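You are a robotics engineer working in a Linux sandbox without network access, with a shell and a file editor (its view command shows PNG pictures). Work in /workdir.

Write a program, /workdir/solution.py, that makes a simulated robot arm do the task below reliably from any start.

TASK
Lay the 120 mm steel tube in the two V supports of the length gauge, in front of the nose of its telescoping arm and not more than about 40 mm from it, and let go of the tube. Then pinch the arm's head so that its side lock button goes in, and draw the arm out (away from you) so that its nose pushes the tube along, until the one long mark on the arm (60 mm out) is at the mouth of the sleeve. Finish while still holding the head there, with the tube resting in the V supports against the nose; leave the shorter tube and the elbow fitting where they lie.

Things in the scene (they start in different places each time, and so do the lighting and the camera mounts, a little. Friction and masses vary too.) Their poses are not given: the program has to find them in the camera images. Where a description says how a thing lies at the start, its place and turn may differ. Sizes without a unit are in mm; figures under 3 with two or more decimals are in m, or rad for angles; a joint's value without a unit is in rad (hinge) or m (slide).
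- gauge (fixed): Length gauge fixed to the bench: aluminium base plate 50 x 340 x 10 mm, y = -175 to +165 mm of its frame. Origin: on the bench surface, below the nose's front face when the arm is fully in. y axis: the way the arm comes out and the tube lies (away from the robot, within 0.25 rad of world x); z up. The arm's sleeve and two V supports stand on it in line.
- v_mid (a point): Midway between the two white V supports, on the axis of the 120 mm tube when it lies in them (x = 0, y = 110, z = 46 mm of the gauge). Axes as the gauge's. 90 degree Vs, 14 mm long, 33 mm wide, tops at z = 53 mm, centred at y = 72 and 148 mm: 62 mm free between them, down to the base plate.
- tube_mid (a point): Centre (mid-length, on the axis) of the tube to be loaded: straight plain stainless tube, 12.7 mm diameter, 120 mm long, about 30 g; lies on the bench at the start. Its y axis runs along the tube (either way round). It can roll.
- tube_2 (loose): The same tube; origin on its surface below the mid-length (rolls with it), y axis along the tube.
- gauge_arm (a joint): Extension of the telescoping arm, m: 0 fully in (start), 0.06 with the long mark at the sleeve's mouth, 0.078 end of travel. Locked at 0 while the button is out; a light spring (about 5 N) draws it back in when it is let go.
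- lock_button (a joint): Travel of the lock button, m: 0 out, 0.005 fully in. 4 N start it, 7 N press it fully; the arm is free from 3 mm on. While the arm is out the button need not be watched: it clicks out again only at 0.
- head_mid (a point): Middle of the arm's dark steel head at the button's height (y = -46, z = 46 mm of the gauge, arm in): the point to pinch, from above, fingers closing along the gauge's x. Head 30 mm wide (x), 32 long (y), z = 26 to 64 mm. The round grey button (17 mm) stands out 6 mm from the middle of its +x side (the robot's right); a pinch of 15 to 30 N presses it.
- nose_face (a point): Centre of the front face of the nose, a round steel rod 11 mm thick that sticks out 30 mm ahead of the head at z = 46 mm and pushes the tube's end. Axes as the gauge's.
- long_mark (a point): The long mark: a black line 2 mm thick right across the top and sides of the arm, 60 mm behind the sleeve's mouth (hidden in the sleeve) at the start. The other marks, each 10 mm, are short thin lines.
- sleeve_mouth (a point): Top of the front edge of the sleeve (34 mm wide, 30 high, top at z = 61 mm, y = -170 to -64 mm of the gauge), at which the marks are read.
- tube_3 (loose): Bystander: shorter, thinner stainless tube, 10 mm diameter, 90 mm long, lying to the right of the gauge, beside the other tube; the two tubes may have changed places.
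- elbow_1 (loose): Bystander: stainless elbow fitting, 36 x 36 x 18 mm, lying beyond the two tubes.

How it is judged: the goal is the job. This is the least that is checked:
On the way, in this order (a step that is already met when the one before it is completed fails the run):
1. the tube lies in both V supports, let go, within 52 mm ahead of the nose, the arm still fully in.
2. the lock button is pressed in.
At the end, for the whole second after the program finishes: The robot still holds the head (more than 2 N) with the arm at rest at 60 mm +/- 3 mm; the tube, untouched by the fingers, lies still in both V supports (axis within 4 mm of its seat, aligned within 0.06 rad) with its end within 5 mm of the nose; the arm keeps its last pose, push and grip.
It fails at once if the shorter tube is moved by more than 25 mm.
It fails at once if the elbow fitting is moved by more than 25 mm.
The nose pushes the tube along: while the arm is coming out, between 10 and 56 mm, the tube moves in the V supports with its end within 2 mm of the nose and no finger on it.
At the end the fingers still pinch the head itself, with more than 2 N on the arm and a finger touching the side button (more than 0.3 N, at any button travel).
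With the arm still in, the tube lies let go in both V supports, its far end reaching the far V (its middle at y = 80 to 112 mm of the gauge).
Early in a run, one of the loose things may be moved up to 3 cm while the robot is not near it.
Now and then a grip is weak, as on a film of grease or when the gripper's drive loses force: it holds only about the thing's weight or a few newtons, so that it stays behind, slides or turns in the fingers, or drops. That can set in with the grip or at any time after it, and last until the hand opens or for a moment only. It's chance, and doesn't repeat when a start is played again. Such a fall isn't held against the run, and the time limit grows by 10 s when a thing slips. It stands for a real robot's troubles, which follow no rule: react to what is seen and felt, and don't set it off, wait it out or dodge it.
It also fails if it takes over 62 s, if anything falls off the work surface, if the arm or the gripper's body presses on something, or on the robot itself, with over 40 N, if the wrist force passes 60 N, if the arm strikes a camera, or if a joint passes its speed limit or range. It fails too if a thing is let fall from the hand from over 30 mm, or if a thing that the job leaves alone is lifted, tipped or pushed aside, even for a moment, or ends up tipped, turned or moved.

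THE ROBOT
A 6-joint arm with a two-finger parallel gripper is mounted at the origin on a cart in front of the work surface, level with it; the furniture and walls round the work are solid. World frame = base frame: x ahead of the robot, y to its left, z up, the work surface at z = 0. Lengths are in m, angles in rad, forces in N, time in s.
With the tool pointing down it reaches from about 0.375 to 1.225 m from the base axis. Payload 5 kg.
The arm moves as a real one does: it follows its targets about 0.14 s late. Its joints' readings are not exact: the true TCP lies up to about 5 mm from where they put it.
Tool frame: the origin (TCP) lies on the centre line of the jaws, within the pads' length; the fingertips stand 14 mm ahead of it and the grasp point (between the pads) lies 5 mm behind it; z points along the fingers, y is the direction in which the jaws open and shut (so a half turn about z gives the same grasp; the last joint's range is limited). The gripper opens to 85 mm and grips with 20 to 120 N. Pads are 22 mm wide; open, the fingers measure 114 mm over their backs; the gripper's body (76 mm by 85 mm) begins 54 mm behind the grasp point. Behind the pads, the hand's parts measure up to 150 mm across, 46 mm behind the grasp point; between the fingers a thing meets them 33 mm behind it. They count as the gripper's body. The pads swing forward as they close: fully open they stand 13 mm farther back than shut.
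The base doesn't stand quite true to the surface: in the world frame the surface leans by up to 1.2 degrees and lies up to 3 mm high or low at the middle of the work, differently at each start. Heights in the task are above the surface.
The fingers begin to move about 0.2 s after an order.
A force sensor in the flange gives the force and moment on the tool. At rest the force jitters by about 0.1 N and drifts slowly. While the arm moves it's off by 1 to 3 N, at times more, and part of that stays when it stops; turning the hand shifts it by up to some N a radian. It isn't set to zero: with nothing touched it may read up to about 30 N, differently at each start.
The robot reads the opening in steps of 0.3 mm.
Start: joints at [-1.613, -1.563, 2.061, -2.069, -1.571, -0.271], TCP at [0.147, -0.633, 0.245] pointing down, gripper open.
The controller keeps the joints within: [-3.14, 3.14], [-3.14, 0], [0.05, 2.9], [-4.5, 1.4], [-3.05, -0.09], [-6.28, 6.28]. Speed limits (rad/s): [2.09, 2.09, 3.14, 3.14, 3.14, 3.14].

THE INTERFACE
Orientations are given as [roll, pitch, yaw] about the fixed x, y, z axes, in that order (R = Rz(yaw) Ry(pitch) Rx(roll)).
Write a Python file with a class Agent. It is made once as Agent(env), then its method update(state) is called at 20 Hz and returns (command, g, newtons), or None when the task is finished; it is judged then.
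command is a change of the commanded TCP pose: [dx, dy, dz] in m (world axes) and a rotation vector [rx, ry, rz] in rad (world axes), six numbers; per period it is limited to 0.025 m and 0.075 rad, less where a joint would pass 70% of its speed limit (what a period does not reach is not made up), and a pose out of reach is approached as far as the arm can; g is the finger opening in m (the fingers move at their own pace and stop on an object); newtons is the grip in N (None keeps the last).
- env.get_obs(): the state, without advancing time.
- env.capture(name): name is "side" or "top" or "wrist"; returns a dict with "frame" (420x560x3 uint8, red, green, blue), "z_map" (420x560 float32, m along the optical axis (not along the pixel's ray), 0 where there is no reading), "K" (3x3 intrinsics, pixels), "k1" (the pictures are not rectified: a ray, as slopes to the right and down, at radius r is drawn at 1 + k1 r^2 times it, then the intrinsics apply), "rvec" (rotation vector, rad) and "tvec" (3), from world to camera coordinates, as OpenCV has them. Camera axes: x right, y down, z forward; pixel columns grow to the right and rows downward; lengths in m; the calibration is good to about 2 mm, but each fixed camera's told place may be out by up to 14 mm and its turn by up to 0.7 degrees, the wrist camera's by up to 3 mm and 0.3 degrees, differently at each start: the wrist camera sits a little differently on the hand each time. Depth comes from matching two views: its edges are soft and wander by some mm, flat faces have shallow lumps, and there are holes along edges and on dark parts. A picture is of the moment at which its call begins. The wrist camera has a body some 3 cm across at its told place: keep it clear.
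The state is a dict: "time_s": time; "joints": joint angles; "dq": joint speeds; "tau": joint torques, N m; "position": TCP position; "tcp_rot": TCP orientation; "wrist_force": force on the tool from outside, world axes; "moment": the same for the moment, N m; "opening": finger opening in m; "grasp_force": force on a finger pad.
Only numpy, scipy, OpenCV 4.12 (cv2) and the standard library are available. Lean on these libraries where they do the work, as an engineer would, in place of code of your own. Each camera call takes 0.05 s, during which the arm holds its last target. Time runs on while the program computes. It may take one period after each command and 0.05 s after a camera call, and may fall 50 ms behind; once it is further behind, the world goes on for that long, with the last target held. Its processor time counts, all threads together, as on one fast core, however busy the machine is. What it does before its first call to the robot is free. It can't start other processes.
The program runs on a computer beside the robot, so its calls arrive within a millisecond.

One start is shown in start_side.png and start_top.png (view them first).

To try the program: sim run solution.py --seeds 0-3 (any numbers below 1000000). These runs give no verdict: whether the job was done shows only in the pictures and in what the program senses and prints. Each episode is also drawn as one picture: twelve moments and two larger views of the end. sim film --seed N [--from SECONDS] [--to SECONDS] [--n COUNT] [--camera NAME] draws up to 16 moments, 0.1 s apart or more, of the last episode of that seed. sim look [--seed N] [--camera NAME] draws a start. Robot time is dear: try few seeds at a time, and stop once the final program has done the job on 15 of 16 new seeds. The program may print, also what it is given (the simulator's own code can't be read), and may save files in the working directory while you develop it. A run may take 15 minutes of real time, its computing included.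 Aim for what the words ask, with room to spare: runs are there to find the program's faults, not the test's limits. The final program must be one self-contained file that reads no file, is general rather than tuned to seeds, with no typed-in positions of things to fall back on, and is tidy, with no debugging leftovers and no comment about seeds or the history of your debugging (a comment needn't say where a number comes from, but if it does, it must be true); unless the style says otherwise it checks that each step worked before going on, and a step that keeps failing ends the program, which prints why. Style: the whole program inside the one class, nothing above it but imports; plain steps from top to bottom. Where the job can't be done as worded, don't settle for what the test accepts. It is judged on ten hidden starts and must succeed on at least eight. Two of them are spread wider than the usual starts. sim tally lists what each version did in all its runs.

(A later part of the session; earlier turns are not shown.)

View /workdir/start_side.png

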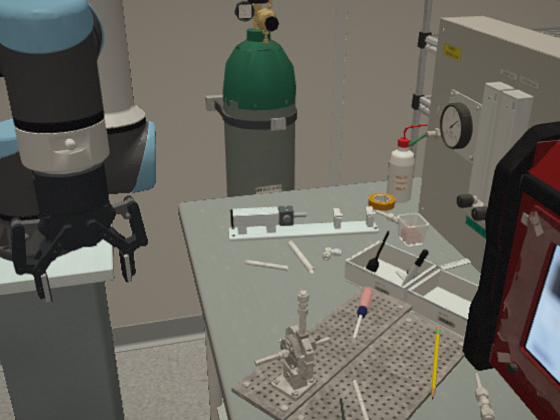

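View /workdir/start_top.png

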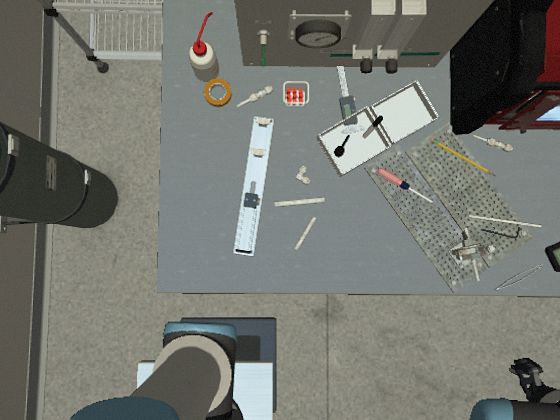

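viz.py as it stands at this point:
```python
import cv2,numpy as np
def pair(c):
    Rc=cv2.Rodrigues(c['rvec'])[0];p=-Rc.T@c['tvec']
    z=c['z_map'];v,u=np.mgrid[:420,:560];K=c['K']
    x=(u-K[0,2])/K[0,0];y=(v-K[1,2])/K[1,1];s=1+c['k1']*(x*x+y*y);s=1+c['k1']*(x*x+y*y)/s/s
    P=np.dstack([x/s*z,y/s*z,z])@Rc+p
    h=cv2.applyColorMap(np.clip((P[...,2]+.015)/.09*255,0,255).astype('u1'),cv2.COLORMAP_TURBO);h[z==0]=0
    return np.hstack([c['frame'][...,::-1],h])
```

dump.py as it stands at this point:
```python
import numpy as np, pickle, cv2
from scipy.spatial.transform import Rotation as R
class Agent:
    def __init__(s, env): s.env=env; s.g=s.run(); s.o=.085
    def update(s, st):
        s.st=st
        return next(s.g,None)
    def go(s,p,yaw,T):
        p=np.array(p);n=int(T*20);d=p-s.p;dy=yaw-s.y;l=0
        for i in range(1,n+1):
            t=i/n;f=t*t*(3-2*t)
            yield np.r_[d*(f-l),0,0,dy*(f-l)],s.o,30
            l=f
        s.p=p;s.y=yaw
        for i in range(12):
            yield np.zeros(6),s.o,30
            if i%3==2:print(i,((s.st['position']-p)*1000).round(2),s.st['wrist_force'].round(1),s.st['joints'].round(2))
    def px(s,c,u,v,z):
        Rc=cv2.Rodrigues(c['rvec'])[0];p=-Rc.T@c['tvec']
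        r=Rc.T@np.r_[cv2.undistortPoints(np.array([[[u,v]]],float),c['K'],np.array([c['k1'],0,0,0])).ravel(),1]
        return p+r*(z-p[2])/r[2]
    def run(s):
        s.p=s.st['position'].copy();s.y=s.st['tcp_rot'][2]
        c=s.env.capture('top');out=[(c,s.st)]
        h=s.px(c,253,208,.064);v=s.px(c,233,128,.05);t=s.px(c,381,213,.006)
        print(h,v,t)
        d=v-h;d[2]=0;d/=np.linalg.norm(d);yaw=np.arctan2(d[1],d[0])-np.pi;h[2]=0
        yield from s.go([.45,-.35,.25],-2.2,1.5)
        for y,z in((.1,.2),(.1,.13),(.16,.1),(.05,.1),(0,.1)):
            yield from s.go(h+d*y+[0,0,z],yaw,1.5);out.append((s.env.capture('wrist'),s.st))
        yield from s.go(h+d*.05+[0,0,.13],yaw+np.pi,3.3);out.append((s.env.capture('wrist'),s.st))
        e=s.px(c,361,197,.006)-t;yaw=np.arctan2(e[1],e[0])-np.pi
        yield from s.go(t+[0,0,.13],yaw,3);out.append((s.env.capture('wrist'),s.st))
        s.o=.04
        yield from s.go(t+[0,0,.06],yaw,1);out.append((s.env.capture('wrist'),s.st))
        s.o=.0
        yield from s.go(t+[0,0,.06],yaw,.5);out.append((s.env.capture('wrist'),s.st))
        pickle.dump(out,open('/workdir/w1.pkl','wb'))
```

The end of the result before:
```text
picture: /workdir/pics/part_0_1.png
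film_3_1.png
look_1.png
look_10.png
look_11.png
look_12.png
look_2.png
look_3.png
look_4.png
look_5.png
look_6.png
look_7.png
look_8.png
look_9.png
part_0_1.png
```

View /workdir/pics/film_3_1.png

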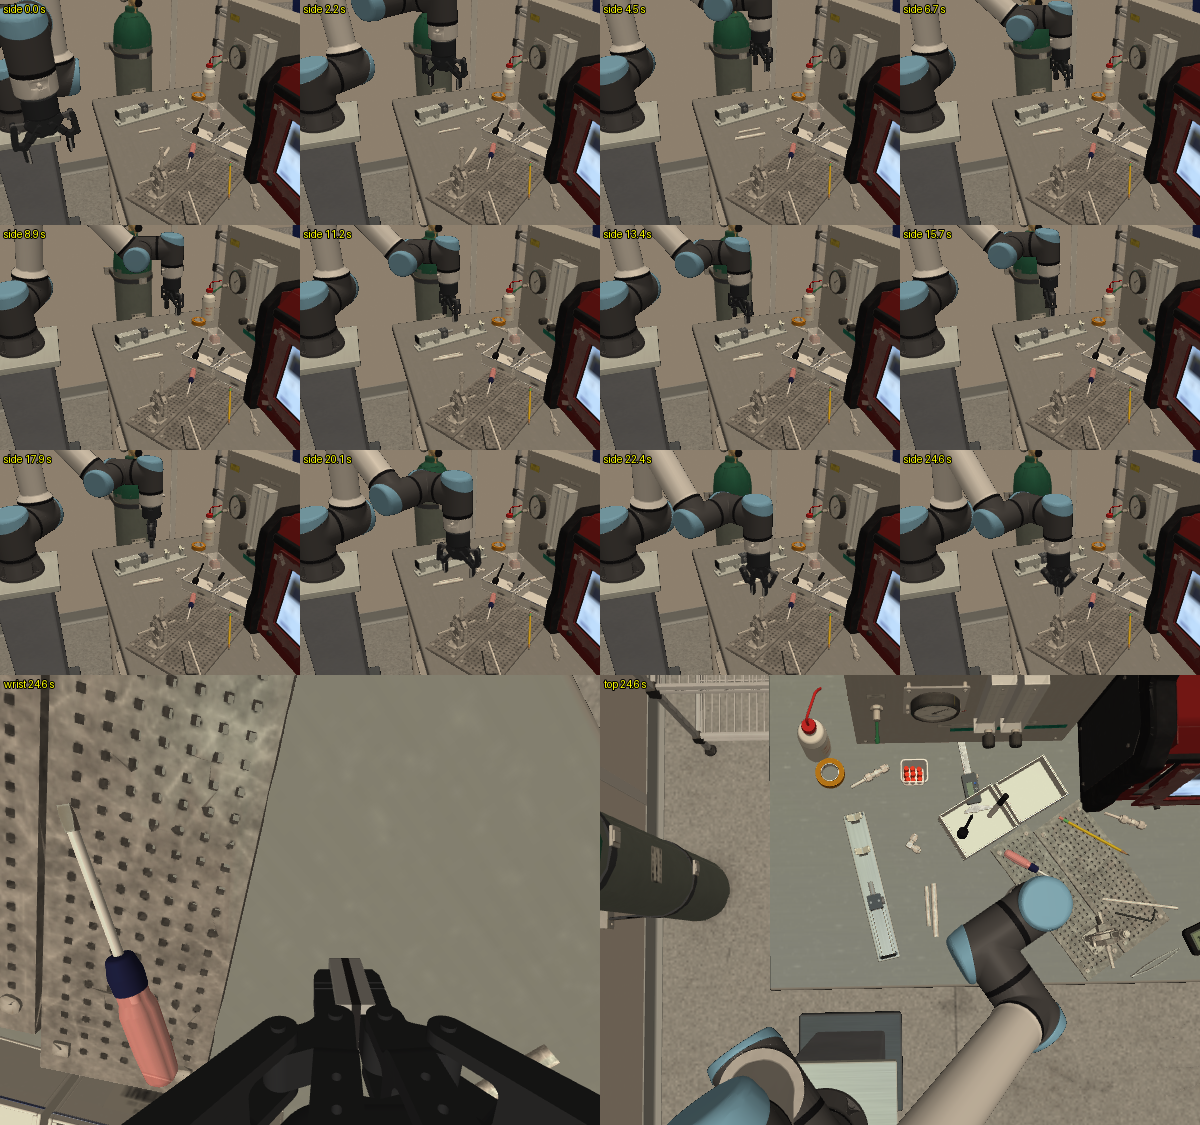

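```bash
cd /workdir; sim film --seed 1 --from 0.5 --to 8 --n 16 --camera top
```

View /workdir/pics/part_1_1.png

```text
picture: /workdir/pics/part_1_1.png
```

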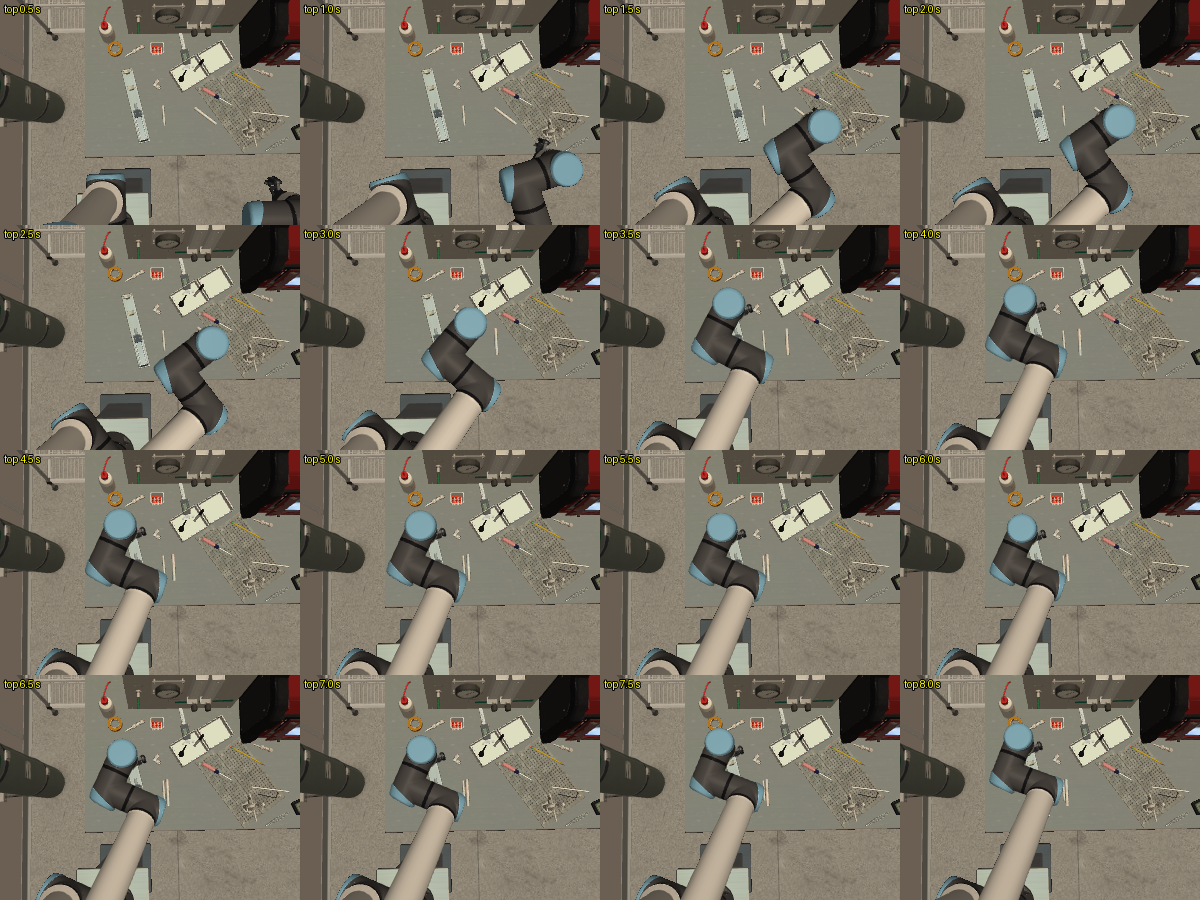

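```bash
cd /workdir; cat > an.py <<'E'
from viz import *;import pickle,glob
o=pickle.load(open('w1.pkl','rb'))
def cloud(c):
    Rc=cv2.Rodrigues(c['rvec'])[0];p=-Rc.T@c['tvec']
    z=c['z_map'];v,u=np.mgrid[:420,:560];K=c['K']
    x=(u-K[0,2])/K[0,0];y=(v-K[1,2])/K[1,1];s=1+c['k1']*(x*x+y*y);s=1+c['k1']*(x*x+y*y)/s/s
    return np.dstack([x/s*z,y/s*z,z])@Rc+p
for c,st in o:
    P=cloud(c);Q=P[abs(P[...,2])<.02];A=np.c_[Q[:,0]-.5,Q[:,1]+.1,np.ones(len(Q))];m=np.ones(len(Q),bool)
    for t in(.008,.005,.003,.002,.002,.0015):
        w=np.linalg.lstsq(A[m],Q[m,2],rcond=None)[0];r=Q[:,2]-A@w;m=abs(r)<t
    h=P[...,2]-(P[...,0]-.5)*w[0]-(P[...,1]+.1)*w[1]-w[2]
    g=c['frame'].mean(2);k=(abs(h-.064)<.004)&(g<100)&(np.hypot(P[...,0]-.492,P[...,1]+.105)<.04)
    print(st['position'].round(3),(w*1000).round(2),r[m].std().round(4),k.sum(),(P[k].mean(0)*1000).round(1) if k.any() else 0,np.median(h[k]) if k.any() else 0)
ims=[pickle.load(open(f,'rb'))['wrist']['frame'] for f in glob.glob('d0*')]+[o[2][0]['frame']]
r=[np.hstack([i[265:355,180:260],i[265:355,410:510]]) for i in ims]
i=o[8][0]['frame'];r.append(i[250:340,240:420])
cv2.imwrite('m.png',cv2.resize(np.vstack(r)[...,::-1],None,fx=5,fy=5,interpolation=cv2.INTER_NEAREST))
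E
python3 an.py
```

View /workdir/m.png

```text
[ 0.147 -0.633  0.245] [-12.6   -4.5  -11.35] 0.0009 60 [ 490.5 -105.3   51.9] 0.06290982240224574
[ 0.59  -0.083  0.2  ] [-18.52  -1.44  -0.98] 0.0007 847 [ 497.2 -117.1   62.5] 0.06355925049377528
[ 0.59  -0.083  0.13 ] [-18.62  -1.08  -0.77] 0.0006 2916 [ 498.2 -117.7   63. ] 0.06385236314230928
[ 0.648 -0.069  0.1  ] [-18.51  -1.2   -0.4 ] 0.0006 0 0 0
[ 0.541 -0.094  0.1  ] [-18.69  -0.75  -0.9 ] 0.0006 3023 [ 497.5 -118.    62.8] 0.06377547272487322
[ 0.492 -0.106  0.1  ] [-18.67  -0.47  -1.14] 0.0006 2552 [ 496.5 -118.1   62.5] 0.06375190483450777
[ 0.541 -0.094  0.13 ] [-22.29  -0.57  -0.89] 0.0006 1755 [ 500.3 -114.4   62.7] 0.06373957545324721
[ 0.478 -0.406  0.136] [ 20.27 -51.09  -9.36] 0.0009 0 0 0
[ 0.478 -0.406  0.066] [ 36.9  -62.82 -11.85] 0.0008 0 0 0
[ 0.478 -0.406  0.066] [ 41.25 -50.18  -6.92] 0.0009 0 0 0
```

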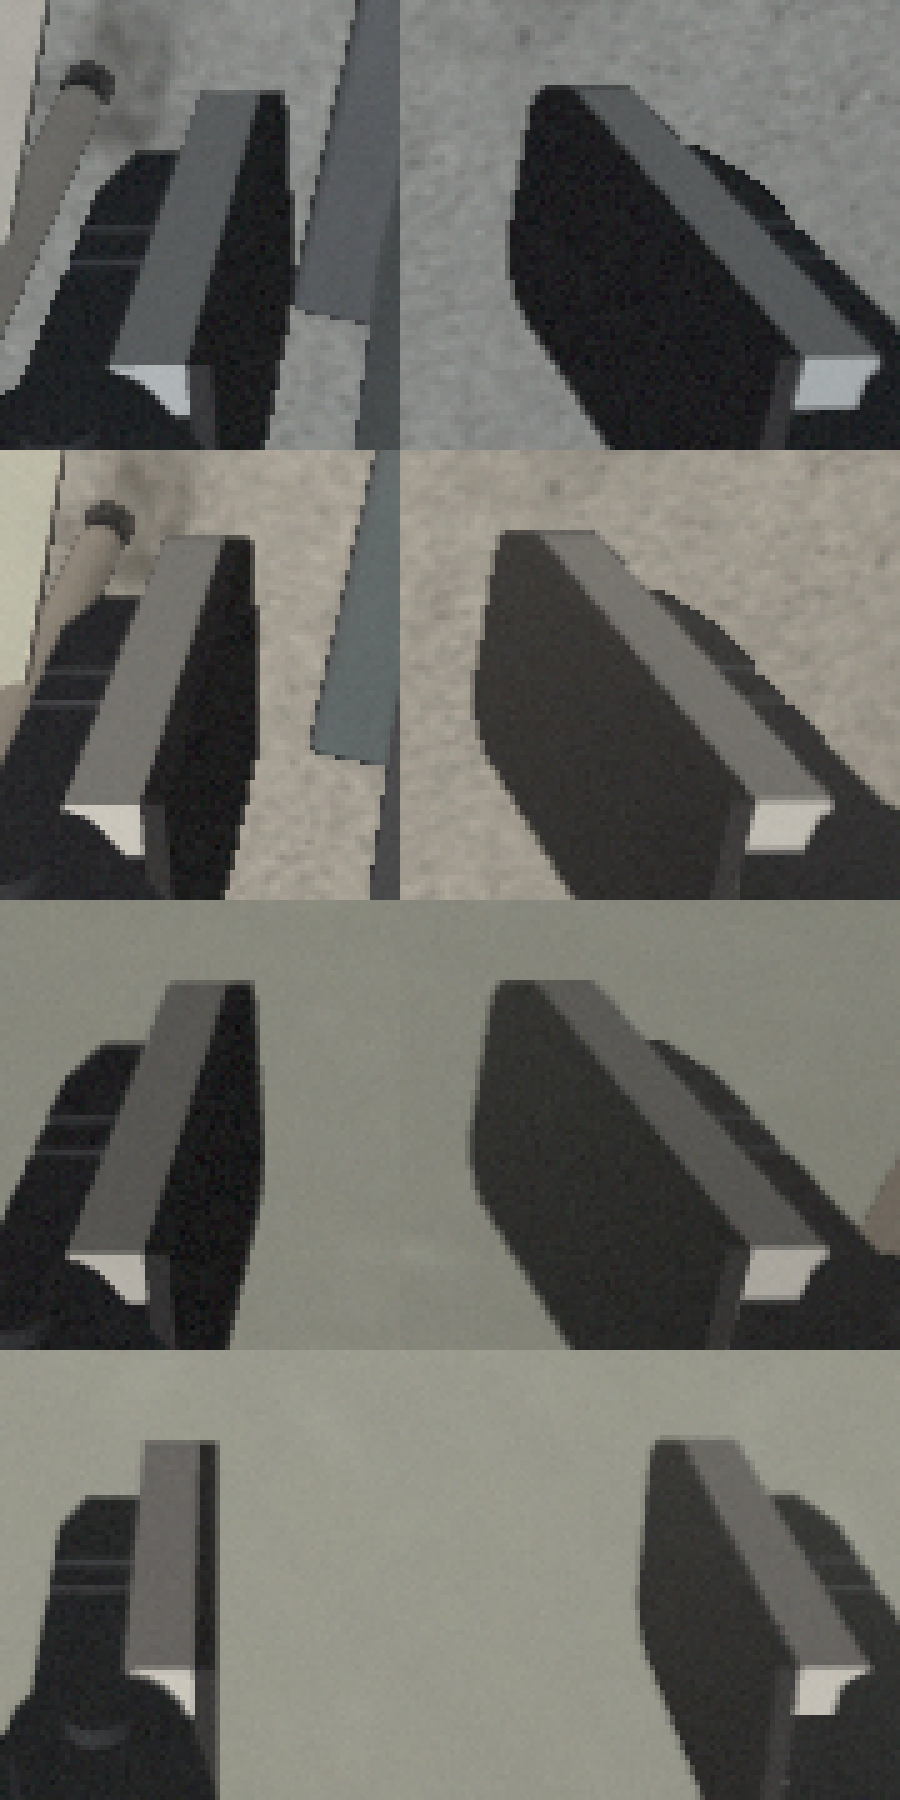

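```bash
cd /workdir; cat > an2.py <<'E'
import pickle,glob,numpy as np,cv2
from scipy.optimize import least_squares
from scipy.spatial.transform import Rotation as R
d=pickle.load(open(glob.glob('d0*')[0],'rb'));c=d['wrist'];st=d['st']
Rt=R.from_euler('xyz',st['tcp_rot']).as_matrix()
def pr(P):return cv2.projectPoints(P*1e-3@Rt.T+st['position'],c['rvec'],c['tvec'],c['K'],np.array([c['k1'],0,0,0]))[0][:,0]
Z=[[(200,91),(262,91),(108,367),(190,366),(631,85),(572,86),(882,355),(803,356)],[(166,536-450),(225,536-450),(61,805-450),(144,804-450),(594,531-450),(537,531-450),(834,799-450),(755,799-450)]]
U=[np.array([(x/5+(180 if x<400 else 330)-.5,y/5+264.5) for x,y in z]) for z in Z]
def f(p):
    yo,yi,L=p[6:9]
    M=np.array([(11,s*y,z) for s in(-1,1) for z in(1,1-L) for y in(yo,yi)])
    return np.r_[np.concatenate([(pr(M-p[3*i:3*i+3])-U[i]).ravel() for i in(0,1)]),(yi-YI)*100]
for YI in(44,44.5,45):
  r=least_squares(f,np.r_[np.zeros(6),49,44,37]);print(r.x.round(2),r.fun.std())
E
python3 an2.py
```

```text
[ 1.000e-02 -1.790e+00  4.790e+00 -3.700e-01  1.210e+00  4.460e+00
  4.912e+01  4.400e+01  3.364e+01] 0.406789939769471
[ 0.85 -2.04  3.38  0.47  0.99  3.04 49.68 44.5  34.03] 0.40678994181226413
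[ 1.7  -2.3   1.96  1.31  0.77  1.62 50.23 45.   34.41] 0.40678993428439864
```

```bash
cd /workdir; cat > solution.py <<'E'
import itertools

import cv2
import numpy as np
from scipy import ndimage
from scipy.spatial.transform import Rotation


class Agent:
    """Lays the 120 mm tube in the length gauge and draws the gauge's arm out to the long mark.

    Positions are in mm in the gauge's frame (x right, y the way the arm comes out, z up from the
    bench) unless a name says otherwise. The hand's `turn` is about z; at 0 the jaws close along x
    and the wrist camera is on the robot's side. Steps are generators that yield one command a
    period; a step that keeps failing raises RuntimeError with the reason.
    """

    PERIOD = 0.05
    TUBE_LENGTH, TUBE_DIAMETER = 120.0, 12.7
    AXIS_Z = 46.0        # height of the nose, the button and the seated tube
    SEAT_Y = 96.0        # the tube's middle: 36 mm from the nose, and across the whole far V
    HEAD_Y = -46.0
    MOUTH_Y = -64.0
    DRAW = 60.0
    TIP = 14.0           # fingertips ahead of the TCP
    CARRY_Z = 92.0
    OPEN = 85.0
    TUBE_GRIP, HEAD_GRIP = 40.0, 28.0

    def __init__(self, env):
        self.env = env
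        self.state = None
        self.origin, self.axes = np.zeros(3), np.eye(3)   # the gauge's frame in the world
        self.camera_shift = np.zeros(3)                   # wrist camera's mounting error, tool axes
        self.target_pos = self.target_rot = None          # commanded TCP pose in the world
        self.turn = 0.0
        self.opening, self.grip = self.OPEN, self.TUBE_GRIP
        self.ray_cache = {}
        self.steps = self.job()

    def update(self, state):
        self.state = state
        try:
            return next(self.steps, None)
        except RuntimeError as reason:
            self.report(f"stopped: {reason}")
            return None

    def report(self, text):
        print(f"{self.state['time_s']:5.1f} s  {text}")

    # ------------------------------------------------------------------ the job

    def job(self):
        self.adopt_measured_pose()
        self.calibrate_wrist_camera()
        overview = self.find_gauge_from_above()
        yield from self.measure_gauge()
        yield from self.load_tube(self.tube_places_from_above(overview))
        yield from self.extend_arm()
        self.report("done: the long mark is at the sleeve's mouth")

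    def measure_gauge(self):
        """Cross the bench at the starting height, then fix the gauge's frame from close up."""
        yield from self.move([0, 75, 150], turn=0, sink_late=True)
        for view in ([0, 75, 150], [0, 60, 190], [0, 100, 190]):
            yield from self.move(view)
            if self.fit_gauge((yield from self.look())):
                self.report("gauge measured")
                return
        raise RuntimeError("the wrist camera can't make out the gauge")

    def load_tube(self, places):
        """Pick the tube up and lay it in the Vs, starting over if it doesn't end up there."""
        for _ in range(5):
            tube, points = yield from self.search_tube(places)
            places = [tube.mean(0)]
            if not (yield from self.pick_tube(tube, points)):
                continue
            if not (yield from self.lay_tube(tube.mean(0))):
                places.insert(0, self.position())
                continue
            if (yield from self.tube_is_seated()):
                return
            places.insert(0, np.array([0, self.SEAT_Y, 0]))
        raise RuntimeError("the tube could not be laid in the V supports")

    def search_tube(self, places):
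        """Look where the tube is expected, then where the top camera suggests, then all round."""
        self.opening = self.OPEN
        yield from self.rise(120)
        for attempt in range(3):
            if attempt == 1:
                places = self.tube_places_from_above(self.capture("top"))
            if attempt == 2:
                places = [(40, 60), (30, -100), (220, -100), (200, 40)]
            for x, y, *_ in places:
                yield from self.move(self.reachable([x, y + 35, 200 if attempt else 160]), turn=0)
                view = yield from self.look()
                tube = self.find_tube(view)
                if tube is not None:
                    return tube, view["points"]
        raise RuntimeError("the 120 mm tube is nowhere to be seen")

    def pick_tube(self, tube, points):
        # Hover over the tube until two looks agree that it lies still.
        for _ in range(6):
            spot, turn, opening = self.plan_grasp(tube, points)
            hover = tube.mean(0) - 15 * self.hand_axes(turn)[:, 0]
            yield from self.move(self.reachable([*hover[:2], max(100, spot[2] + 65)]), turn=turn)
            view = yield from self.look()
            before, tube, points = tube, self.find_tube(view), view["points"]
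            if tube is None:
                self.report("lost sight of the tube")
                return False
            if np.linalg.norm(np.cross(tube.mean(0) - before.mean(0), self.direction(tube))) < 3.5:
                break
        spot, turn, self.opening = self.plan_grasp(tube, points)
        self.grip = self.TUBE_GRIP
        clear = (yield from self.move(spot + [0, 0, 22], turn=turn, speed=160, limit=15))
        yield from self.settle()
        if not (clear and (yield from self.move(spot, speed=45, limit=8))):
            self.report("the fingers met something on the way down to the tube")
            if self.position()[2] > spot[2] + 3:
                yield from self.rise(self.CARRY_Z)
                return False
            yield from self.rise(self.position()[2] + 1.5)
        yield from self.set_fingers(0)
        if self.holds_tube():
            yield from self.rise(self.CARRY_Z)
        if not self.holds_tube():
            self.report("the tube is not in the fingers")
            yield from self.set_fingers(opening)
            yield from self.rise(self.CARRY_Z)
            return False
        self.report("tube picked up")
        return True

    def lay_tube(self, picked_from):
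        held = self.tube_in_hand((yield from self.look()))
        # Carry it over the Vs, and go on only once it is seen to have stayed put in the fingers.
        for _ in range(3):
            pose = self.laying_pose(held)
            if pose is None:
                break
            spot, turn, pitch = pose
            yield from self.move(spot + [0, 0, 37], turn, pitch, speed=280, holding=True)
            held = self.tube_in_hand((yield from self.look()))
            pose = self.laying_pose(held)
            if pose is None or np.linalg.norm(pose[0] - spot) < 3:
                break
        if pose is None:
            yield from self.put_back(picked_from)
            return False
        spot, turn, pitch = pose
        if (yield from self.move(spot + [0, 0, 3], turn, pitch, speed=80, limit=8)):
            yield from self.settle()
            yield from self.move(spot - [0, 0, 1], turn, pitch, speed=8, limit=2)
        yield from self.set_fingers(36)
        yield from self.rise(self.CARRY_Z)
        return True

    def put_back(self, place):
        """Give up on this grip: set the tube down where it came from, if it is still held."""
        if not self.holds_tube():
            self.report("the tube has dropped")
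            return
        self.report("the tube sits badly in the fingers: putting it down for a new grip")
        yield from self.rise(140)
        yield from self.move([max(place[0], 100), place[1], 140], holding=True)
        yield from self.move([*self.position()[:2], self.TIP + 3], speed=60, limit=12, holding=True)
        yield from self.set_fingers(30)
        yield from self.rise(140)

    def tube_is_seated(self):
        self.opening = self.OPEN
        yield from self.move([0, 95, 125], turn=0)
        tube = self.find_tube((yield from self.look()))
        if tube is None:
            self.report("the tube is not in the V supports")
            return False
        off_seat = np.hypot(tube[:, 0], tube[:, 2] - self.AXIS_Z).max()
        gap = tube[:, 1].mean() - self.TUBE_LENGTH / 2
        self.report(f"tube let go {gap:.1f} mm from the nose, {off_seat:.1f} mm off its seat")
        return off_seat < 4 and 25 < gap < 43

    def extend_arm(self):
        """Pinch the head and draw it to the mark, starting over if it sticks or slips."""
        for _ in range(4):
            if (yield from self.pinch_head()) and (yield from self.draw_to_mark()):
                return
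            yield from self.release_head()
        raise RuntimeError("the gauge's arm could not be drawn out and held at the long mark")

    def pinch_head(self):
        self.opening, self.grip = 56, self.HEAD_GRIP
        yield from self.move([0, self.HEAD_Y, self.CARRY_Z], turn=0)
        spot = [0.5, self.HEAD_Y, self.AXIS_Z - 2]
        if not (yield from self.move(spot, speed=90, limit=10)):
            self.report("the fingers met something on the way down to the head")
            return False
        yield from self.settle()
        self.rest_force = self.force()
        self.opening = 0
        for _ in range(24):
            yield self.comply(0)
        width = self.state["opening"] * 1000
        self.report(f"head pinched to {width:.1f} mm with {self.state['grasp_force']:.0f} N")
        return 28 < width < 33   # 36 mm with the button out, 33 mm when the lock frees

    def draw_to_mark(self):
        yield from self.slide(self.DRAW)
        yield from self.look()
        return True

    def release_head(self):
        yield from self.set_fingers(56)
        yield from self.rise(self.CARRY_Z)

    # ------------------------------------------------------------------ planning

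    def plan_grasp(self, tube, points):
        """TCP position, turn and opening that keep the hand clear of the tube's neighbours."""
        points = points[::2, ::2].reshape(-1, 3)
        points = points[points[:, 2] > 4]
        middle, best = tube.mean(0), None
        for ahead in (self.direction(tube), -self.direction(tube)):
            turn = (np.arctan2(-ahead[0], ahead[1]) + 2.6) % (2 * np.pi) - 2.6   # last joint's range
            along, across, _ = ((middle - points) @ self.hand_axes(turn)).T
            others = (abs(across) < 80) & (abs(along) < 110) & ((abs(across) > 10) | (abs(along) > 66))
            along, across, height = along[others], abs(across[others]), points[others, 2]
            # These shifts from the middle leave the fingers clear of both Vs when laying the tube.
            for shift, opening in itertools.product((1, 14, 26, -50, -56), (36, 26, 18)):
                spot = middle + shift * ahead
                spot[2] = max(spot[2] + 7, self.TIP + 1.7)
                beside, above_tip = abs(along - shift), height - (spot[2] - self.TIP)
                hits = ((beside < 14) & (across < opening / 2 + 11) & (above_tip > -2)
                        | (beside < 16) & (across < opening / 2 + 17) & (above_tip > 9)
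                        | (beside < 25) & (across < opening / 2 + 50) & (above_tip > 32))
                cost = hits.sum() + abs(shift) / 8 + (36 - opening) / 4 + abs(turn - self.turn)
                if best is None or cost < best[0]:
                    best = cost, hits.sum(), spot, turn, opening
        if best[1] > 15:
            raise RuntimeError("there is no room for the fingers beside the tube")
        return best[2:]

    def laying_pose(self, held):
        """TCP position, turn and pitch that seat the held tube; None if this grip won't do."""
        if held is None:
            return None
        middle, way = held
        turn, pitch = np.arcsin(way[1]), -np.arcsin(way[2])
        spot = np.array([0, self.SEAT_Y, self.AXIS_Z]) - self.hand_axes(turn, pitch) @ middle
        between_vs = np.clip(spot[1], 95, 125)
        if -7 < between_vs - spot[1] < 4:
            spot[1] = between_vs
        elif not 30 < spot[1] < 51:
            return None
        return (spot, turn, pitch) if abs(pitch) < 0.35 else None

    def reachable(self, position):
        """The position, pushed outwards if it is too near the robot's base."""
        world = self.origin + self.axes @ position
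        world[:2] *= max(1, 390 / np.hypot(*world[:2]))
        return (world - self.origin) @ self.axes

    @staticmethod
    def hand_axes(turn, pitch=0.0):
        down = np.array([[0, -1, 0], [-1, 0, 0], [0, 0, -1]])
        return Rotation.from_euler("xz", [pitch, turn]).as_matrix() @ down

    @staticmethod
    def direction(ends):
        return (ends[1] - ends[0]) / np.linalg.norm(ends[1] - ends[0])

    # ------------------------------------------------------------------ seeing

    def capture(self, name):
        """A picture with its camera's pose and a 3D point per pixel (NaN without a reading)."""
        view = dict(self.env.capture(name))
        view["lens"] = np.array([view["k1"], 0, 0, 0])
        if name not in self.ray_cache:
            rows, columns = view["z_map"].shape
            pixels = np.dstack(np.meshgrid(np.arange(columns), np.arange(rows))).astype(np.float32)
            slopes = cv2.undistortPoints(pixels.reshape(-1, 1, 2), view["K"], view["lens"])
            self.ray_cache[name] = np.dstack([slopes.reshape(pixels.shape), np.ones((rows, columns))])
        view["world_rot"] = cv2.Rodrigues(view["rvec"])[0].T
        view["world_eye"] = -view["world_rot"] @ view["tvec"] * 1000
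        view["tool_pos"], view["tool_rot"] = self.measured_pose()
        if name == "wrist":
            view["world_eye"] += view["tool_rot"] @ self.camera_shift
        depth = np.where(view["z_map"] > 0, view["z_map"] * 1000, np.nan)
        in_camera = (self.ray_cache[name] * depth[..., None]).reshape(-1, 3)
        view["world"] = (in_camera @ view["world_rot"].T + view["world_eye"]).reshape(*depth.shape, 3)
        return view

    def look(self):
        """A wrist picture taken at rest, with points in the tool's and in the gauge's frame."""
        yield from self.settle()
        view = self.capture("wrist")
        view["in_tool"] = (view["world"] - view["tool_pos"]) @ view["tool_rot"]
        points = (view["world"] - self.origin) @ self.axes
        points[view["in_tool"][..., 2] < self.TIP + 8] = np.nan   # the hand itself
        view["bench"] = self.fit_bench(points)
        points[..., 2] -= points[..., :2] @ view["bench"][:2] + view["bench"][2]
        view["points"] = points
        return view

    @staticmethod
    def sample(view, image, world_points):
        """Values of a one-channel image where the world points appear in it."""
        seen = (world_points - view["world_eye"]) @ view["world_rot"]
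        slopes = seen[..., :2] / seen[..., 2:]
        slopes *= 1 + view["k1"] * (slopes ** 2).sum(-1, keepdims=True)
        pixels = slopes * view["K"].diagonal()[:2] + view["K"][:2, 2]
        return ndimage.map_coordinates(image, [pixels[..., 1], pixels[..., 0]], order=1, mode="nearest")

    @staticmethod
    def grey(view):
        return cv2.cvtColor(view["frame"], cv2.COLOR_RGB2GRAY).astype(np.float32)

    @staticmethod
    def fit_bench(points):
        """The bench as z = a x + b y + c: the nearly level plane near z = 0 with most points."""
        points = points[::8, ::8].reshape(-1, 3)
        points = points[abs(points[:, 2]) < 13]
        if len(points) < 100:
            return np.zeros(3)
        terms, z = np.c_[points[:, :2], np.ones(len(points))], points[:, 2]
        triples = np.random.default_rng(0).integers(len(z), size=(150, 3))
        planes = (np.linalg.pinv(terms[triples]) @ z[triples][..., None])[..., 0]
        misfit = z - planes @ terms.T
        support = (abs(misfit) < 1.2).sum(1) - 5 * (misfit < -4).sum(1)   # nothing lies below it
        plane = planes[np.argmax(np.where(abs(planes[:, :2]).max(1) < 0.04, support, -np.inf))]
        for _ in range(3):
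            near = abs(z - terms @ plane) < 1.8
            plane = np.linalg.lstsq(terms[near], z[near], rcond=None)[0]
        return plane

    def calibrate_wrist_camera(self):
        """Find the camera's offset on the hand by matching the outline of the open pads."""
        view = self.capture("wrist")
        image = cv2.GaussianBlur(np.log(self.grey(view) + 10), (0, 0), 0.7)
        side, inner, outer, front, back = 11.0, 44.5, 49.7, -2.0, -36.0   # the pads' metal backing
        edges = []
        for s in (-1, 1):
            edges += [([side, s * y, front - 1], [side, s * y, back + 1], [0, 0.3, 0]) for y in (inner, outer)]
            edges += [([side, s * inner, back], [side, s * outer, back], [0.3, 0, 0.2]),
                      ([side, s * (inner - 1.5), front], [side, s * outer, front], [0.4, 0, 0.2])]
        outline = np.array([np.linspace(a, b, 10) for a, b, _ in edges])
        normals = np.array([n for _, _, n in edges])[:, None]
        for step, count in ((0.6, 7), (0.15, 4)):
            steps = step * np.arange(-count, count + 1)
            shifts = self.camera_shift + np.array(list(itertools.product(steps, repeat=3)))
            sides = [self.sample(view, image, (outline + s * normals - shifts[:, None, None])
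                                 @ view["tool_rot"].T + view["tool_pos"]) for s in (-1, 1)]
            contrast = np.sqrt(abs(sides[0] - sides[1]).mean(2)).sum(1)
            self.camera_shift = shifts[contrast.argmax()]

    def find_gauge_from_above(self):
        """Set a rough gauge frame by matching the gauge's shades and heights in the top picture."""
        view = self.capture("top")
        cell = 4.0
        x, y = np.meshgrid(np.arange(200, 1000, cell), np.arange(-600, 450, cell), indexing="ij")
        grid = np.dstack([x, y, np.full_like(x, 30)])
        heights = np.clip(np.nan_to_num(view["world"][..., 2]), 0, 80)
        maps = [self.sample(view, image, grid).astype(np.float32) for image in (self.grey(view), heights)]
        dx, dy = np.mgrid[-48:49, -26:27] * cell
        best = 0, None, None
        for heading in np.arange(-0.42, 0.43, 0.03):
            along = dx * np.cos(heading) + dy * np.sin(heading)
            across = abs(dx * np.sin(heading) - dy * np.cos(heading))
            plate = (across < 25) & (abs(along + 5) < 170)
            head = (across < 16) & (abs(along - self.HEAD_Y) < 16)
            tall = (across < 17) & ((abs(along + 100) < 70) | (abs(abs(along - 110) - 38) < 5))
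            shapes = 1.0 * plate - 1.5 * head, 10.0 * plate + 50 * tall
            match = sum(cv2.matchTemplate(image, shape.astype(np.float32), cv2.TM_CCOEFF_NORMED)
                        for image, shape in zip(maps, shapes)) / 2
            _, score, _, (column, row) = cv2.minMaxLoc(match)
            if score > best[0]:
                best = score, heading, grid[row + 48, column + 26]
        score, heading, place = best
        if score < 0.4:
            raise RuntimeError("the top camera doesn't show the gauge")
        self.origin = np.array([*place[:2], 0])
        self.axes = Rotation.from_euler("z", heading - np.pi / 2).as_matrix()
        self.turn = self.state["tcp_rot"][2] + np.pi - heading
        return view

    def tube_places_from_above(self, view):
        """Middles of the bright streaks on the bare bench that are most like the tube."""
        cell = 2.0
        x, y = np.meshgrid(np.arange(35, 620, cell), np.arange(-330, 220, cell))
        grid = np.dstack([x, y, np.full_like(x, 6)])
        image = self.sample(view, self.grey(view), grid @ self.axes.T + self.origin)
        ground = cv2.medianBlur(image.astype(np.uint8), 25).astype(np.float32) + 1
        labels, _ = ndimage.label(image > 1.2 * ground, np.ones((3, 3)))
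        found = []
        for label in np.flatnonzero(abs(np.bincount(labels.ravel()) - 500) < 350):
            streak = labels == label
            centre, sizes, _ = cv2.minAreaRect(grid[streak][:, :2].astype(np.float32))
            distance = cv2.distanceTransform((~streak).astype(np.uint8), cv2.DIST_L2, 3)
            clutter = np.median(abs(image / ground - 1)[(distance > 2) & (distance < 6)])
            misfit = abs(max(sizes) - self.TUBE_LENGTH) + abs(min(sizes) - self.TUBE_DIAMETER) + 400 * clutter
            if misfit < 45:
                found.append((misfit, centre))
        return [centre for _, centre in sorted(found)[:2]]

    def fit_gauge(self, view):
        """Refine the gauge's frame from the bench, the head, the sleeve and the Vs."""
        points = view["points"]
        raised = (points[..., 2] > 36) & (points[..., 2] < 70) & (abs(points[..., 0]) < 70)
        shade, points = self.grey(view)[raised], points[raised]
        top = (points[:, 2] > 58) & (abs(points[:, 1] - self.HEAD_Y + 20) < 80)
        if top.sum() < 300:
            return False
        dark = top & (shade < np.percentile(shade[top], [10, 90]).mean())
        if dark.sum() < 200:
            return False
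        origin, axes = np.array([*np.median(points[dark, :2], 0) - [0, self.HEAD_Y], 0]), np.eye(3)
        for _ in range(3):
            x, y, z = ((points - origin) @ axes).T
            parts = [(abs(y + 85) < 18) & (z > 55), abs(y + 13) < 10,
                     (abs(y - 72) < 14) & (z > 42), (abs(y - 148) < 14) & (z > 42)]
            parts = [part & (abs(x) < 32) for part in parts]
            head = dark & (abs(x) < 12) & (abs(y - self.HEAD_Y) < 24) & (z > 61.5)
            if min(part.sum() for part in parts + [head]) < 30:
                return False
            centres = [np.percentile(x[part], [8, 92]).mean() for part in parts]
            slope, offset = np.polyfit([y[part].mean() for part in parts], centres, 1)
            origin = origin + axes @ [offset, np.percentile(y[head], [5, 95]).mean() - self.HEAD_Y, 0]
            axes = axes @ Rotation.from_euler("z", -np.arctan(slope)).as_matrix()
        a, b, c = view["bench"]
        origin[2] = a * origin[0] + b * origin[1] + c
        self.origin = self.origin + self.axes @ origin
        self.axes = self.axes @ Rotation.from_rotvec([b, -a, 0]).as_matrix() @ axes
        return abs(offset) < 1

    def find_tube(self, view):
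        """The two ends of the 120 mm tube's axis, or None if it isn't wholly in view."""
        points = view["points"]
        x, y, z = abs(points[..., 0]), points[..., 1], points[..., 2]
        gauge = ((x < 28) & (abs(y + 5) < 174) & (z < 15) | (x < 23) & (abs(y + 100) < 74) & (z < 67)
                 | (x < 8) & (abs(y + 14) < 17) & (abs(z - 42) < 13))
        labels, _ = ndimage.label(ndimage.binary_closing((z > 8) & (z < 85) & ~gauge))
        best = 8, None
        for label in np.flatnonzero(np.bincount(labels.ravel()) > 250)[1:]:
            blob = points[(labels == label) & (z > 8)]
            crest = self.fit_crest(blob)
            if crest is None:
                continue
            length = np.linalg.norm(crest[1] - crest[0])
            on_bench = abs(crest[:, 2] - 12).max() < 2.5
            on_gauge = abs(np.linspace(*crest)[:, 0]).min() < 30 and abs(crest[:, 1].mean()) < 200
            if abs(length - self.TUBE_LENGTH) < best[0] and (on_bench or on_gauge):
                best = abs(length - self.TUBE_LENGTH), crest - [0, 0, 5.6]
        return best[1]

    @staticmethod
    def fit_crest(points):
        """Ends of the longest straight, tube-wide strip in the points, 5.6 mm above a tube's axis."""
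        if len(points) < 100:
            return None
        random = np.random.default_rng(0)
        few = points[random.integers(len(points), size=400)]

        def strip(cloud, middle, way):
            sideways = np.array([-way[1], way[0], 0]) / (np.hypot(way[0], way[1]) + 1e-9)
            offset = cloud - middle
            across, along = offset @ sideways, offset @ way
            return (abs(across) < 6.5) & (abs(offset[:, 2] - along * way[2]) < 2)

        lines = [(a, (b - a) / (np.linalg.norm(b - a) + 1e-9)) for a, b in few[:300].reshape(-1, 2, 3)]
        middle, way = max(lines, key=lambda line: strip(few, *line).sum())
        for _ in range(5):
            inliers = points[strip(points, middle, way)]
            if len(inliers) < 60:
                return None
            middle = inliers.mean(0)
            way = np.linalg.eigh(np.cov(inliers.T))[1][:, 2]
        along = np.sort((inliers - middle) @ way)
        run = max(np.split(along, np.flatnonzero(np.diff(along) > 3) + 1), key=len)
        return middle + np.outer(np.percentile(run, [0.3, 99.7]), way)

    def tube_in_hand(self, view):
        """The held tube's middle and its direction towards the camera's side, in the tool's frame."""
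        points = view["in_tool"].reshape(-1, 3)
        x, y, z = points.T
        crest = self.fit_crest(points[(x > 15) & (x < 124) & (abs(y) < 9) & (abs(z - 4) < 6 + 0.4 * x) & (z < 30)])
        if crest is None or not self.holds_tube():
            return None
        crest = crest[crest[:, 0].argsort()]
        way = self.direction(crest)
        return crest[1] + 5.6 * np.cross(way, [0, 1, 0]) - way * self.TUBE_LENGTH / 2, way

    # ------------------------------------------------------------------ feeling

    def measured_pose(self):
        return self.state["position"] * 1000, Rotation.from_euler("xyz", self.state["tcp_rot"]).as_matrix()

    def position(self):
        return (self.measured_pose()[0] - self.origin) @ self.axes

    def force(self):
        return self.state["wrist_force"] @ self.axes

    def holds_tube(self):
        return 11 < self.state["opening"] * 1000 < 15

    # ------------------------------------------------------------------ moving

    def adopt_measured_pose(self):
        self.target_pos, self.target_rot = self.measured_pose()

    def command(self, world_pos=None, world_rot=None):
        """This period's command: go to a world pose, or hold the last one."""
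        change = np.zeros(6)
        if world_pos is not None:
            change[:3], self.target_pos = (world_pos - self.target_pos) / 1000, world_pos
        if world_rot is not None:
            change[3:], self.target_rot = Rotation.from_matrix(world_rot @ self.target_rot.T).as_rotvec(), world_rot
        return change, self.opening / 1000, self.grip

    def ramp(self, seconds):
        """Shares of a move, one a period, easing in and out; `seconds` is its time at full speed."""
        cruise = max(1, int(np.ceil(seconds / self.PERIOD)))
        pace = np.convolve(np.ones(cruise), np.hanning(min(cruise, 8) + 2)[1:-1])
        return np.cumsum(pace) / pace.sum()

    def move(self, position, turn=None, pitch=0.0, speed=330, limit=None, holding=False, sink_late=False):
        """Move in a line. False if stopped by a force over `limit` or by losing a held tube."""
        start, start_turn, start_force = self.target_pos, self.turn, self.force()
        turn = start_turn if turn is None else turn
        travel = self.origin + self.axes @ position - start
        lean = Rotation.from_matrix(self.target_rot @ (self.axes @ self.hand_axes(start_turn, pitch)).T).as_rotvec()
        for share in self.ramp(max(np.linalg.norm(travel) / speed, (abs(turn - start_turn) + np.linalg.norm(lean)) / 1.2)):
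            self.turn = start_turn + share * (turn - start_turn)
            axes = Rotation.from_rotvec((1 - share) * lean).as_matrix() @ self.axes @ self.hand_axes(self.turn, pitch)
            yield self.command(start + travel * [share, share, share ** 4 if sink_late else share], axes)
            if limit and np.linalg.norm(self.force() - start_force) > limit:
                back = self.measured_pose()[0] - self.target_pos
                yield self.command(self.target_pos + back * min(1, 20 / (np.linalg.norm(back) + 1e-9)))
                return False
            if holding and not self.holds_tube():
                return False
        return True

    def rise(self, height):
        here = (self.target_pos - self.origin) @ self.axes
        if here[2] < height:
            yield from self.move([*here[:2], height], speed=180)

    def settle(self):
        """Wait until the arm and the fingers stand still."""
        for _ in range(30):
            opening = self.state["opening"]
            yield self.command()
            if abs(self.state["dq"]).max() < 0.006 and abs(self.state["opening"] - opening) < 0.0004:
                break
        if np.linalg.norm(self.measured_pose()[0] - self.target_pos) > 3:   # a command was cut short
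            self.adopt_measured_pose()

    def set_fingers(self, opening):
        self.opening = opening
        for _ in range(8):
            yield self.command()
        yield from self.settle()
        yield from self.settle()

    def comply(self, advance):
        """One period along the gauge's y, giving way to sideways and vertical forces."""
        load = self.force() - self.rest_force
        give = np.clip(0.015 * (load - np.clip(load, -1.5, 1.5)), -0.3, 0.3)
        return self.command(self.target_pos + self.axes @ [give[0], advance, give[2]])

    def slide(self, distance):
        """Move the pinched head along the gauge. False if it sticks or leaves the fingers."""
        for step in np.diff(self.ramp(abs(distance) / 25), prepend=0):
            yield self.comply(step * distance)
        return True
E
cat > mk.py <<'E'
import sys
s=open('solution.py').read().replace('class Agent:','class Base:')
s+='''
import pickle,os
np.set_printoptions(precision=2,suppress=True,linewidth=150)
class Agent(Base):
    n=0
    def capture(s,name):
        v=Base.capture(s,name)
        if not s.n:
            s.tag='%d'%abs(s.state['wrist_force'][:2].round()@[100,1]);print('tag',s.tag);os.makedirs('/workdir/log',exist_ok=True)
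        pickle.dump(({k:v[k] for k in('frame','z_map','K','k1','rvec','tvec')},name,s.state,s.origin,s.axes,s.camera_shift),open('/workdir/log/%s_%02d.pkl'%(s.tag,s.n),'wb'));s.n+=1
        return v
    def fit_gauge(s,v):
        o=s.origin;r=Base.fit_gauge(s,v);print('  shift',s.camera_shift,'gauge',o,s.origin,s.axes[:,1]);return r
    def find_tube(s,v):
        r=Base.find_tube(s,v);print('  #%d t=%.1f tube'%(s.n-1,s.state['time_s']),None if r is None else (r.ravel(),round(float(np.linalg.norm(r[1]-r[0])),1),'floor %.2f'%(v['bench']@[*r.mean(0)[:2],1])));return r
    def tube_in_hand(s,v):
        r=Base.tube_in_hand(s,v);print('  #%d held'%(s.n-1),r,round(s.state['opening']*1e3,1),round(s.state['grasp_force'],1));return r
'''
if len(sys.argv)>1:s+=open(sys.argv[1]).read()
open('dev.py','w').write(s)
E
cat > x1.txt <<'E'
    def job(s):
        s.adopt_measured_pose();s.calibrate_wrist_camera();ov=s.find_gauge_from_above()
        yield from s.measure_gauge()
        print(s.tube_places_from_above(ov))
        o,a=s.origin,s.axes
        for p,t in(([0,75,150],0),([0,80,115],0),([0,50,150],np.pi)):
            yield from s.move(p,turn=t);s.fit_gauge((yield from s.look()));print('  rel',(s.origin-o)@a,(a.T@s.axes)[:,1]*1000);s.origin,s.axes=o,a
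        s.opening=13
        yield from s.move([0,110,100],turn=0)
        yield from s.move([0,110,30],speed=100,limit=10);yield from s.settle();f=s.force()
        yield from s.move([0,110,19],speed=3,limit=3);print('touch',s.position(),s.force()-f)
        yield from s.rise(120)
        yield from s.load_tube(s.tube_places_from_above(ov))
        yield from s.pinch_head()
        yield from s.look()
        for d in(54,3,3):
            yield from s.slide(d);yield from s.look()
        s.capture('side');s.capture('top')
    k=0
    def comply(s,a):
        s.k+=1
        if s.k%4==0:print('   ',s.position(),s.force()-s.rest_force,round(s.state['opening']*1e3,1),round(s.state['grasp_force'],1))
        return Base.comply(s,a)
E
python3 mk.py x1.txt; sim run dev.py --seeds 2-3
```

```text
seed 2: ran (6.21 s, 0.16 s of it while the program computed)
  peaks (forces smoothed over 0.04 s; joint_speed as a share of its limit): {'wrist_N': 2.18, 'joint_speed': 0.46}
  printed:
    tag 106
      shift [ 1.65 -1.35 -0.45] gauge [584.  32.   0.] [584.  32.   0.] [ 0.98 -0.21  0.  ]
      shift [ 1.65 -1.35 -0.45] gauge [584.  32.   0.] [584.  32.   0.] [ 0.98 -0.21  0.  ]
      shift [ 1.65 -1.35 -0.45] gauge [584.  32.   0.] [584.  32.   0.] [ 0.98 -0.21  0.  ]
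      4.9 s  stopped: the wrist camera can't make out the gauge
seed 3: ran (37.2 s, 0.1 s of it while the program computed)
  peaks (forces smoothed over 0.04 s; joint_speed as a share of its limit): {'wrist_N': 26.82, 'joint_speed': 0.43}
  printed:
    tag 800
      shift [-0.9 -1.2  0.6] gauge [572.  40.   0.] [572.  40.   0.] [1.   0.03 0.  ]
      shift [-0.9 -1.2  0.6] gauge [572.  40.   0.] [567.5   51.02  -2.06] [1.   0.04 0.02]
      4.2 s  gauge measured
    [(307.1980285644531, -214.98019409179688)]
      shift [-0.9 -1.2  0.6] gauge [567.5   51.02  -2.06] [567.5   51.02  -2.06] [1.   0.04 0.02]
      rel [0. 0. 0.] [  -0. 1000.   -0.]
      shift [-0.9 -1.2  0.6] gauge [567.5   51.02  -2.06] [567.5   51.02  -2.06] [1.   0.04 0.02]
      rel [0. 0. 0.] [  -0. 1000.   -0.]
      shift [-0.9 -1.2  0.6] gauge [567.5   51.02  -2.06] [569.4   51.72  -1.77] [1.   0.04 0.01]
      rel [-0.62  1.93  0.25] [  3.75 999.99  -3.77]
    touch [  0.01 110.03  25.62] [-0.79 -7.86 13.46]
      #7 t=17.9 tube (array([ 358.92, -191.34,    6.24,  240.72, -202.79,    6.26]), 118.8, 'floor -1.41')
      #8 t=19.9 tube (array([ 358.86, -190.65,    6.4 ,  240.5 , -201.7 ,    6.26]), 118.9, 'floor -0.96')
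     23.2 s  tube picked up
      #9 held (array([ 1.49, -0.92,  9.77]), array([ 1.  ,  0.01, -0.01])) 11.0 40.3
      #10 held (array([ 1.72, -0.64,  9.67]), array([ 1., -0., -0.])) 11.0 40.3
      #11 t=28.9 tube (array([  0.56, 154.14,  46.11,   0.31,  37.21,  45.98]), 116.9, 'floor 0.58')
     28.9 s  tube let go 35.7 mm from the nose, 0.6 mm off its seat
        [  0.5  -46.01  44.  ] [0.04 0.03 0.01] 56.1 0.0
        [  0.63 -45.96  44.05] [ 5.12 -2.07  4.51] 35.3 2.6
        [ -0.36 -45.93  44.43] [-13.81  -1.44   8.57] 29.9 26.9
        [ -0.61 -46.    44.62] [ -2.58   8.39 -13.81] 29.6 28.9
        [ -0.65 -45.92  44.47] [-1.59 -4.3   8.82] 29.6 31.8
        [ -0.66 -45.95  44.54] [-0.6   1.48 -2.35] 29.6 30.5
     32.1 s  head pinched to 29.6 mm with 30 N
        [ -0.67 -45.92  44.53] [-0.52 -0.74  0.36] 29.6 30.6
        [ -0.66 -44.46  44.53] [ 0.38 -5.55  4.47] 29.6 31.2
        [ -0.65 -40.4   44.58] [ 0.66 -5.28  2.09] 29.6 30.9
        [ -0.64 -35.58  44.61] [ 2.13 -5.4   1.38] 29.6 30.8
        [ -0.62 -30.66  44.62] [ 1.73 -5.73  1.35] 29.6 30.9
        [ -0.59 -25.74  44.64] [ 2.68 -5.49  2.09] 29.6 30.9
        [ -0.57 -20.83  44.66] [ 2.04 -5.18  2.41] 29.6 31.0
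        [ -0.56 -15.93  44.68] [ 1.58 -5.14  1.72] 29.6 30.9
        [ -0.54 -11.01  44.71] [ 1.75 -5.54  1.41] 29.6 30.9
        [-0.52 -6.11 44.73] [ 1.93 -5.8   1.84] 29.6 30.9
        [-0.51 -1.21 44.75] [ 1.54 -5.47  1.95] 29.6 30.9
        [-0.5   3.63 44.76] [ 1.87 -5.38  1.8 ] 29.6 30.9
        [-0.48  7.41 44.78] [ 1.56 -5.68  1.82] 29.6 30.9
        [-0.49  8.42 44.79] [ 1.81 -6.19  2.14] 29.6 30.8
        [-0.47 10.87 44.8 ] [ 2.08 -6.59  1.93] 29.6 30.8
seed 2 drawn, picture: /workdir/pics/film_5_2.png
seed 3 drawn, picture: /workdir/pics/film_5_3.png
2 run
```

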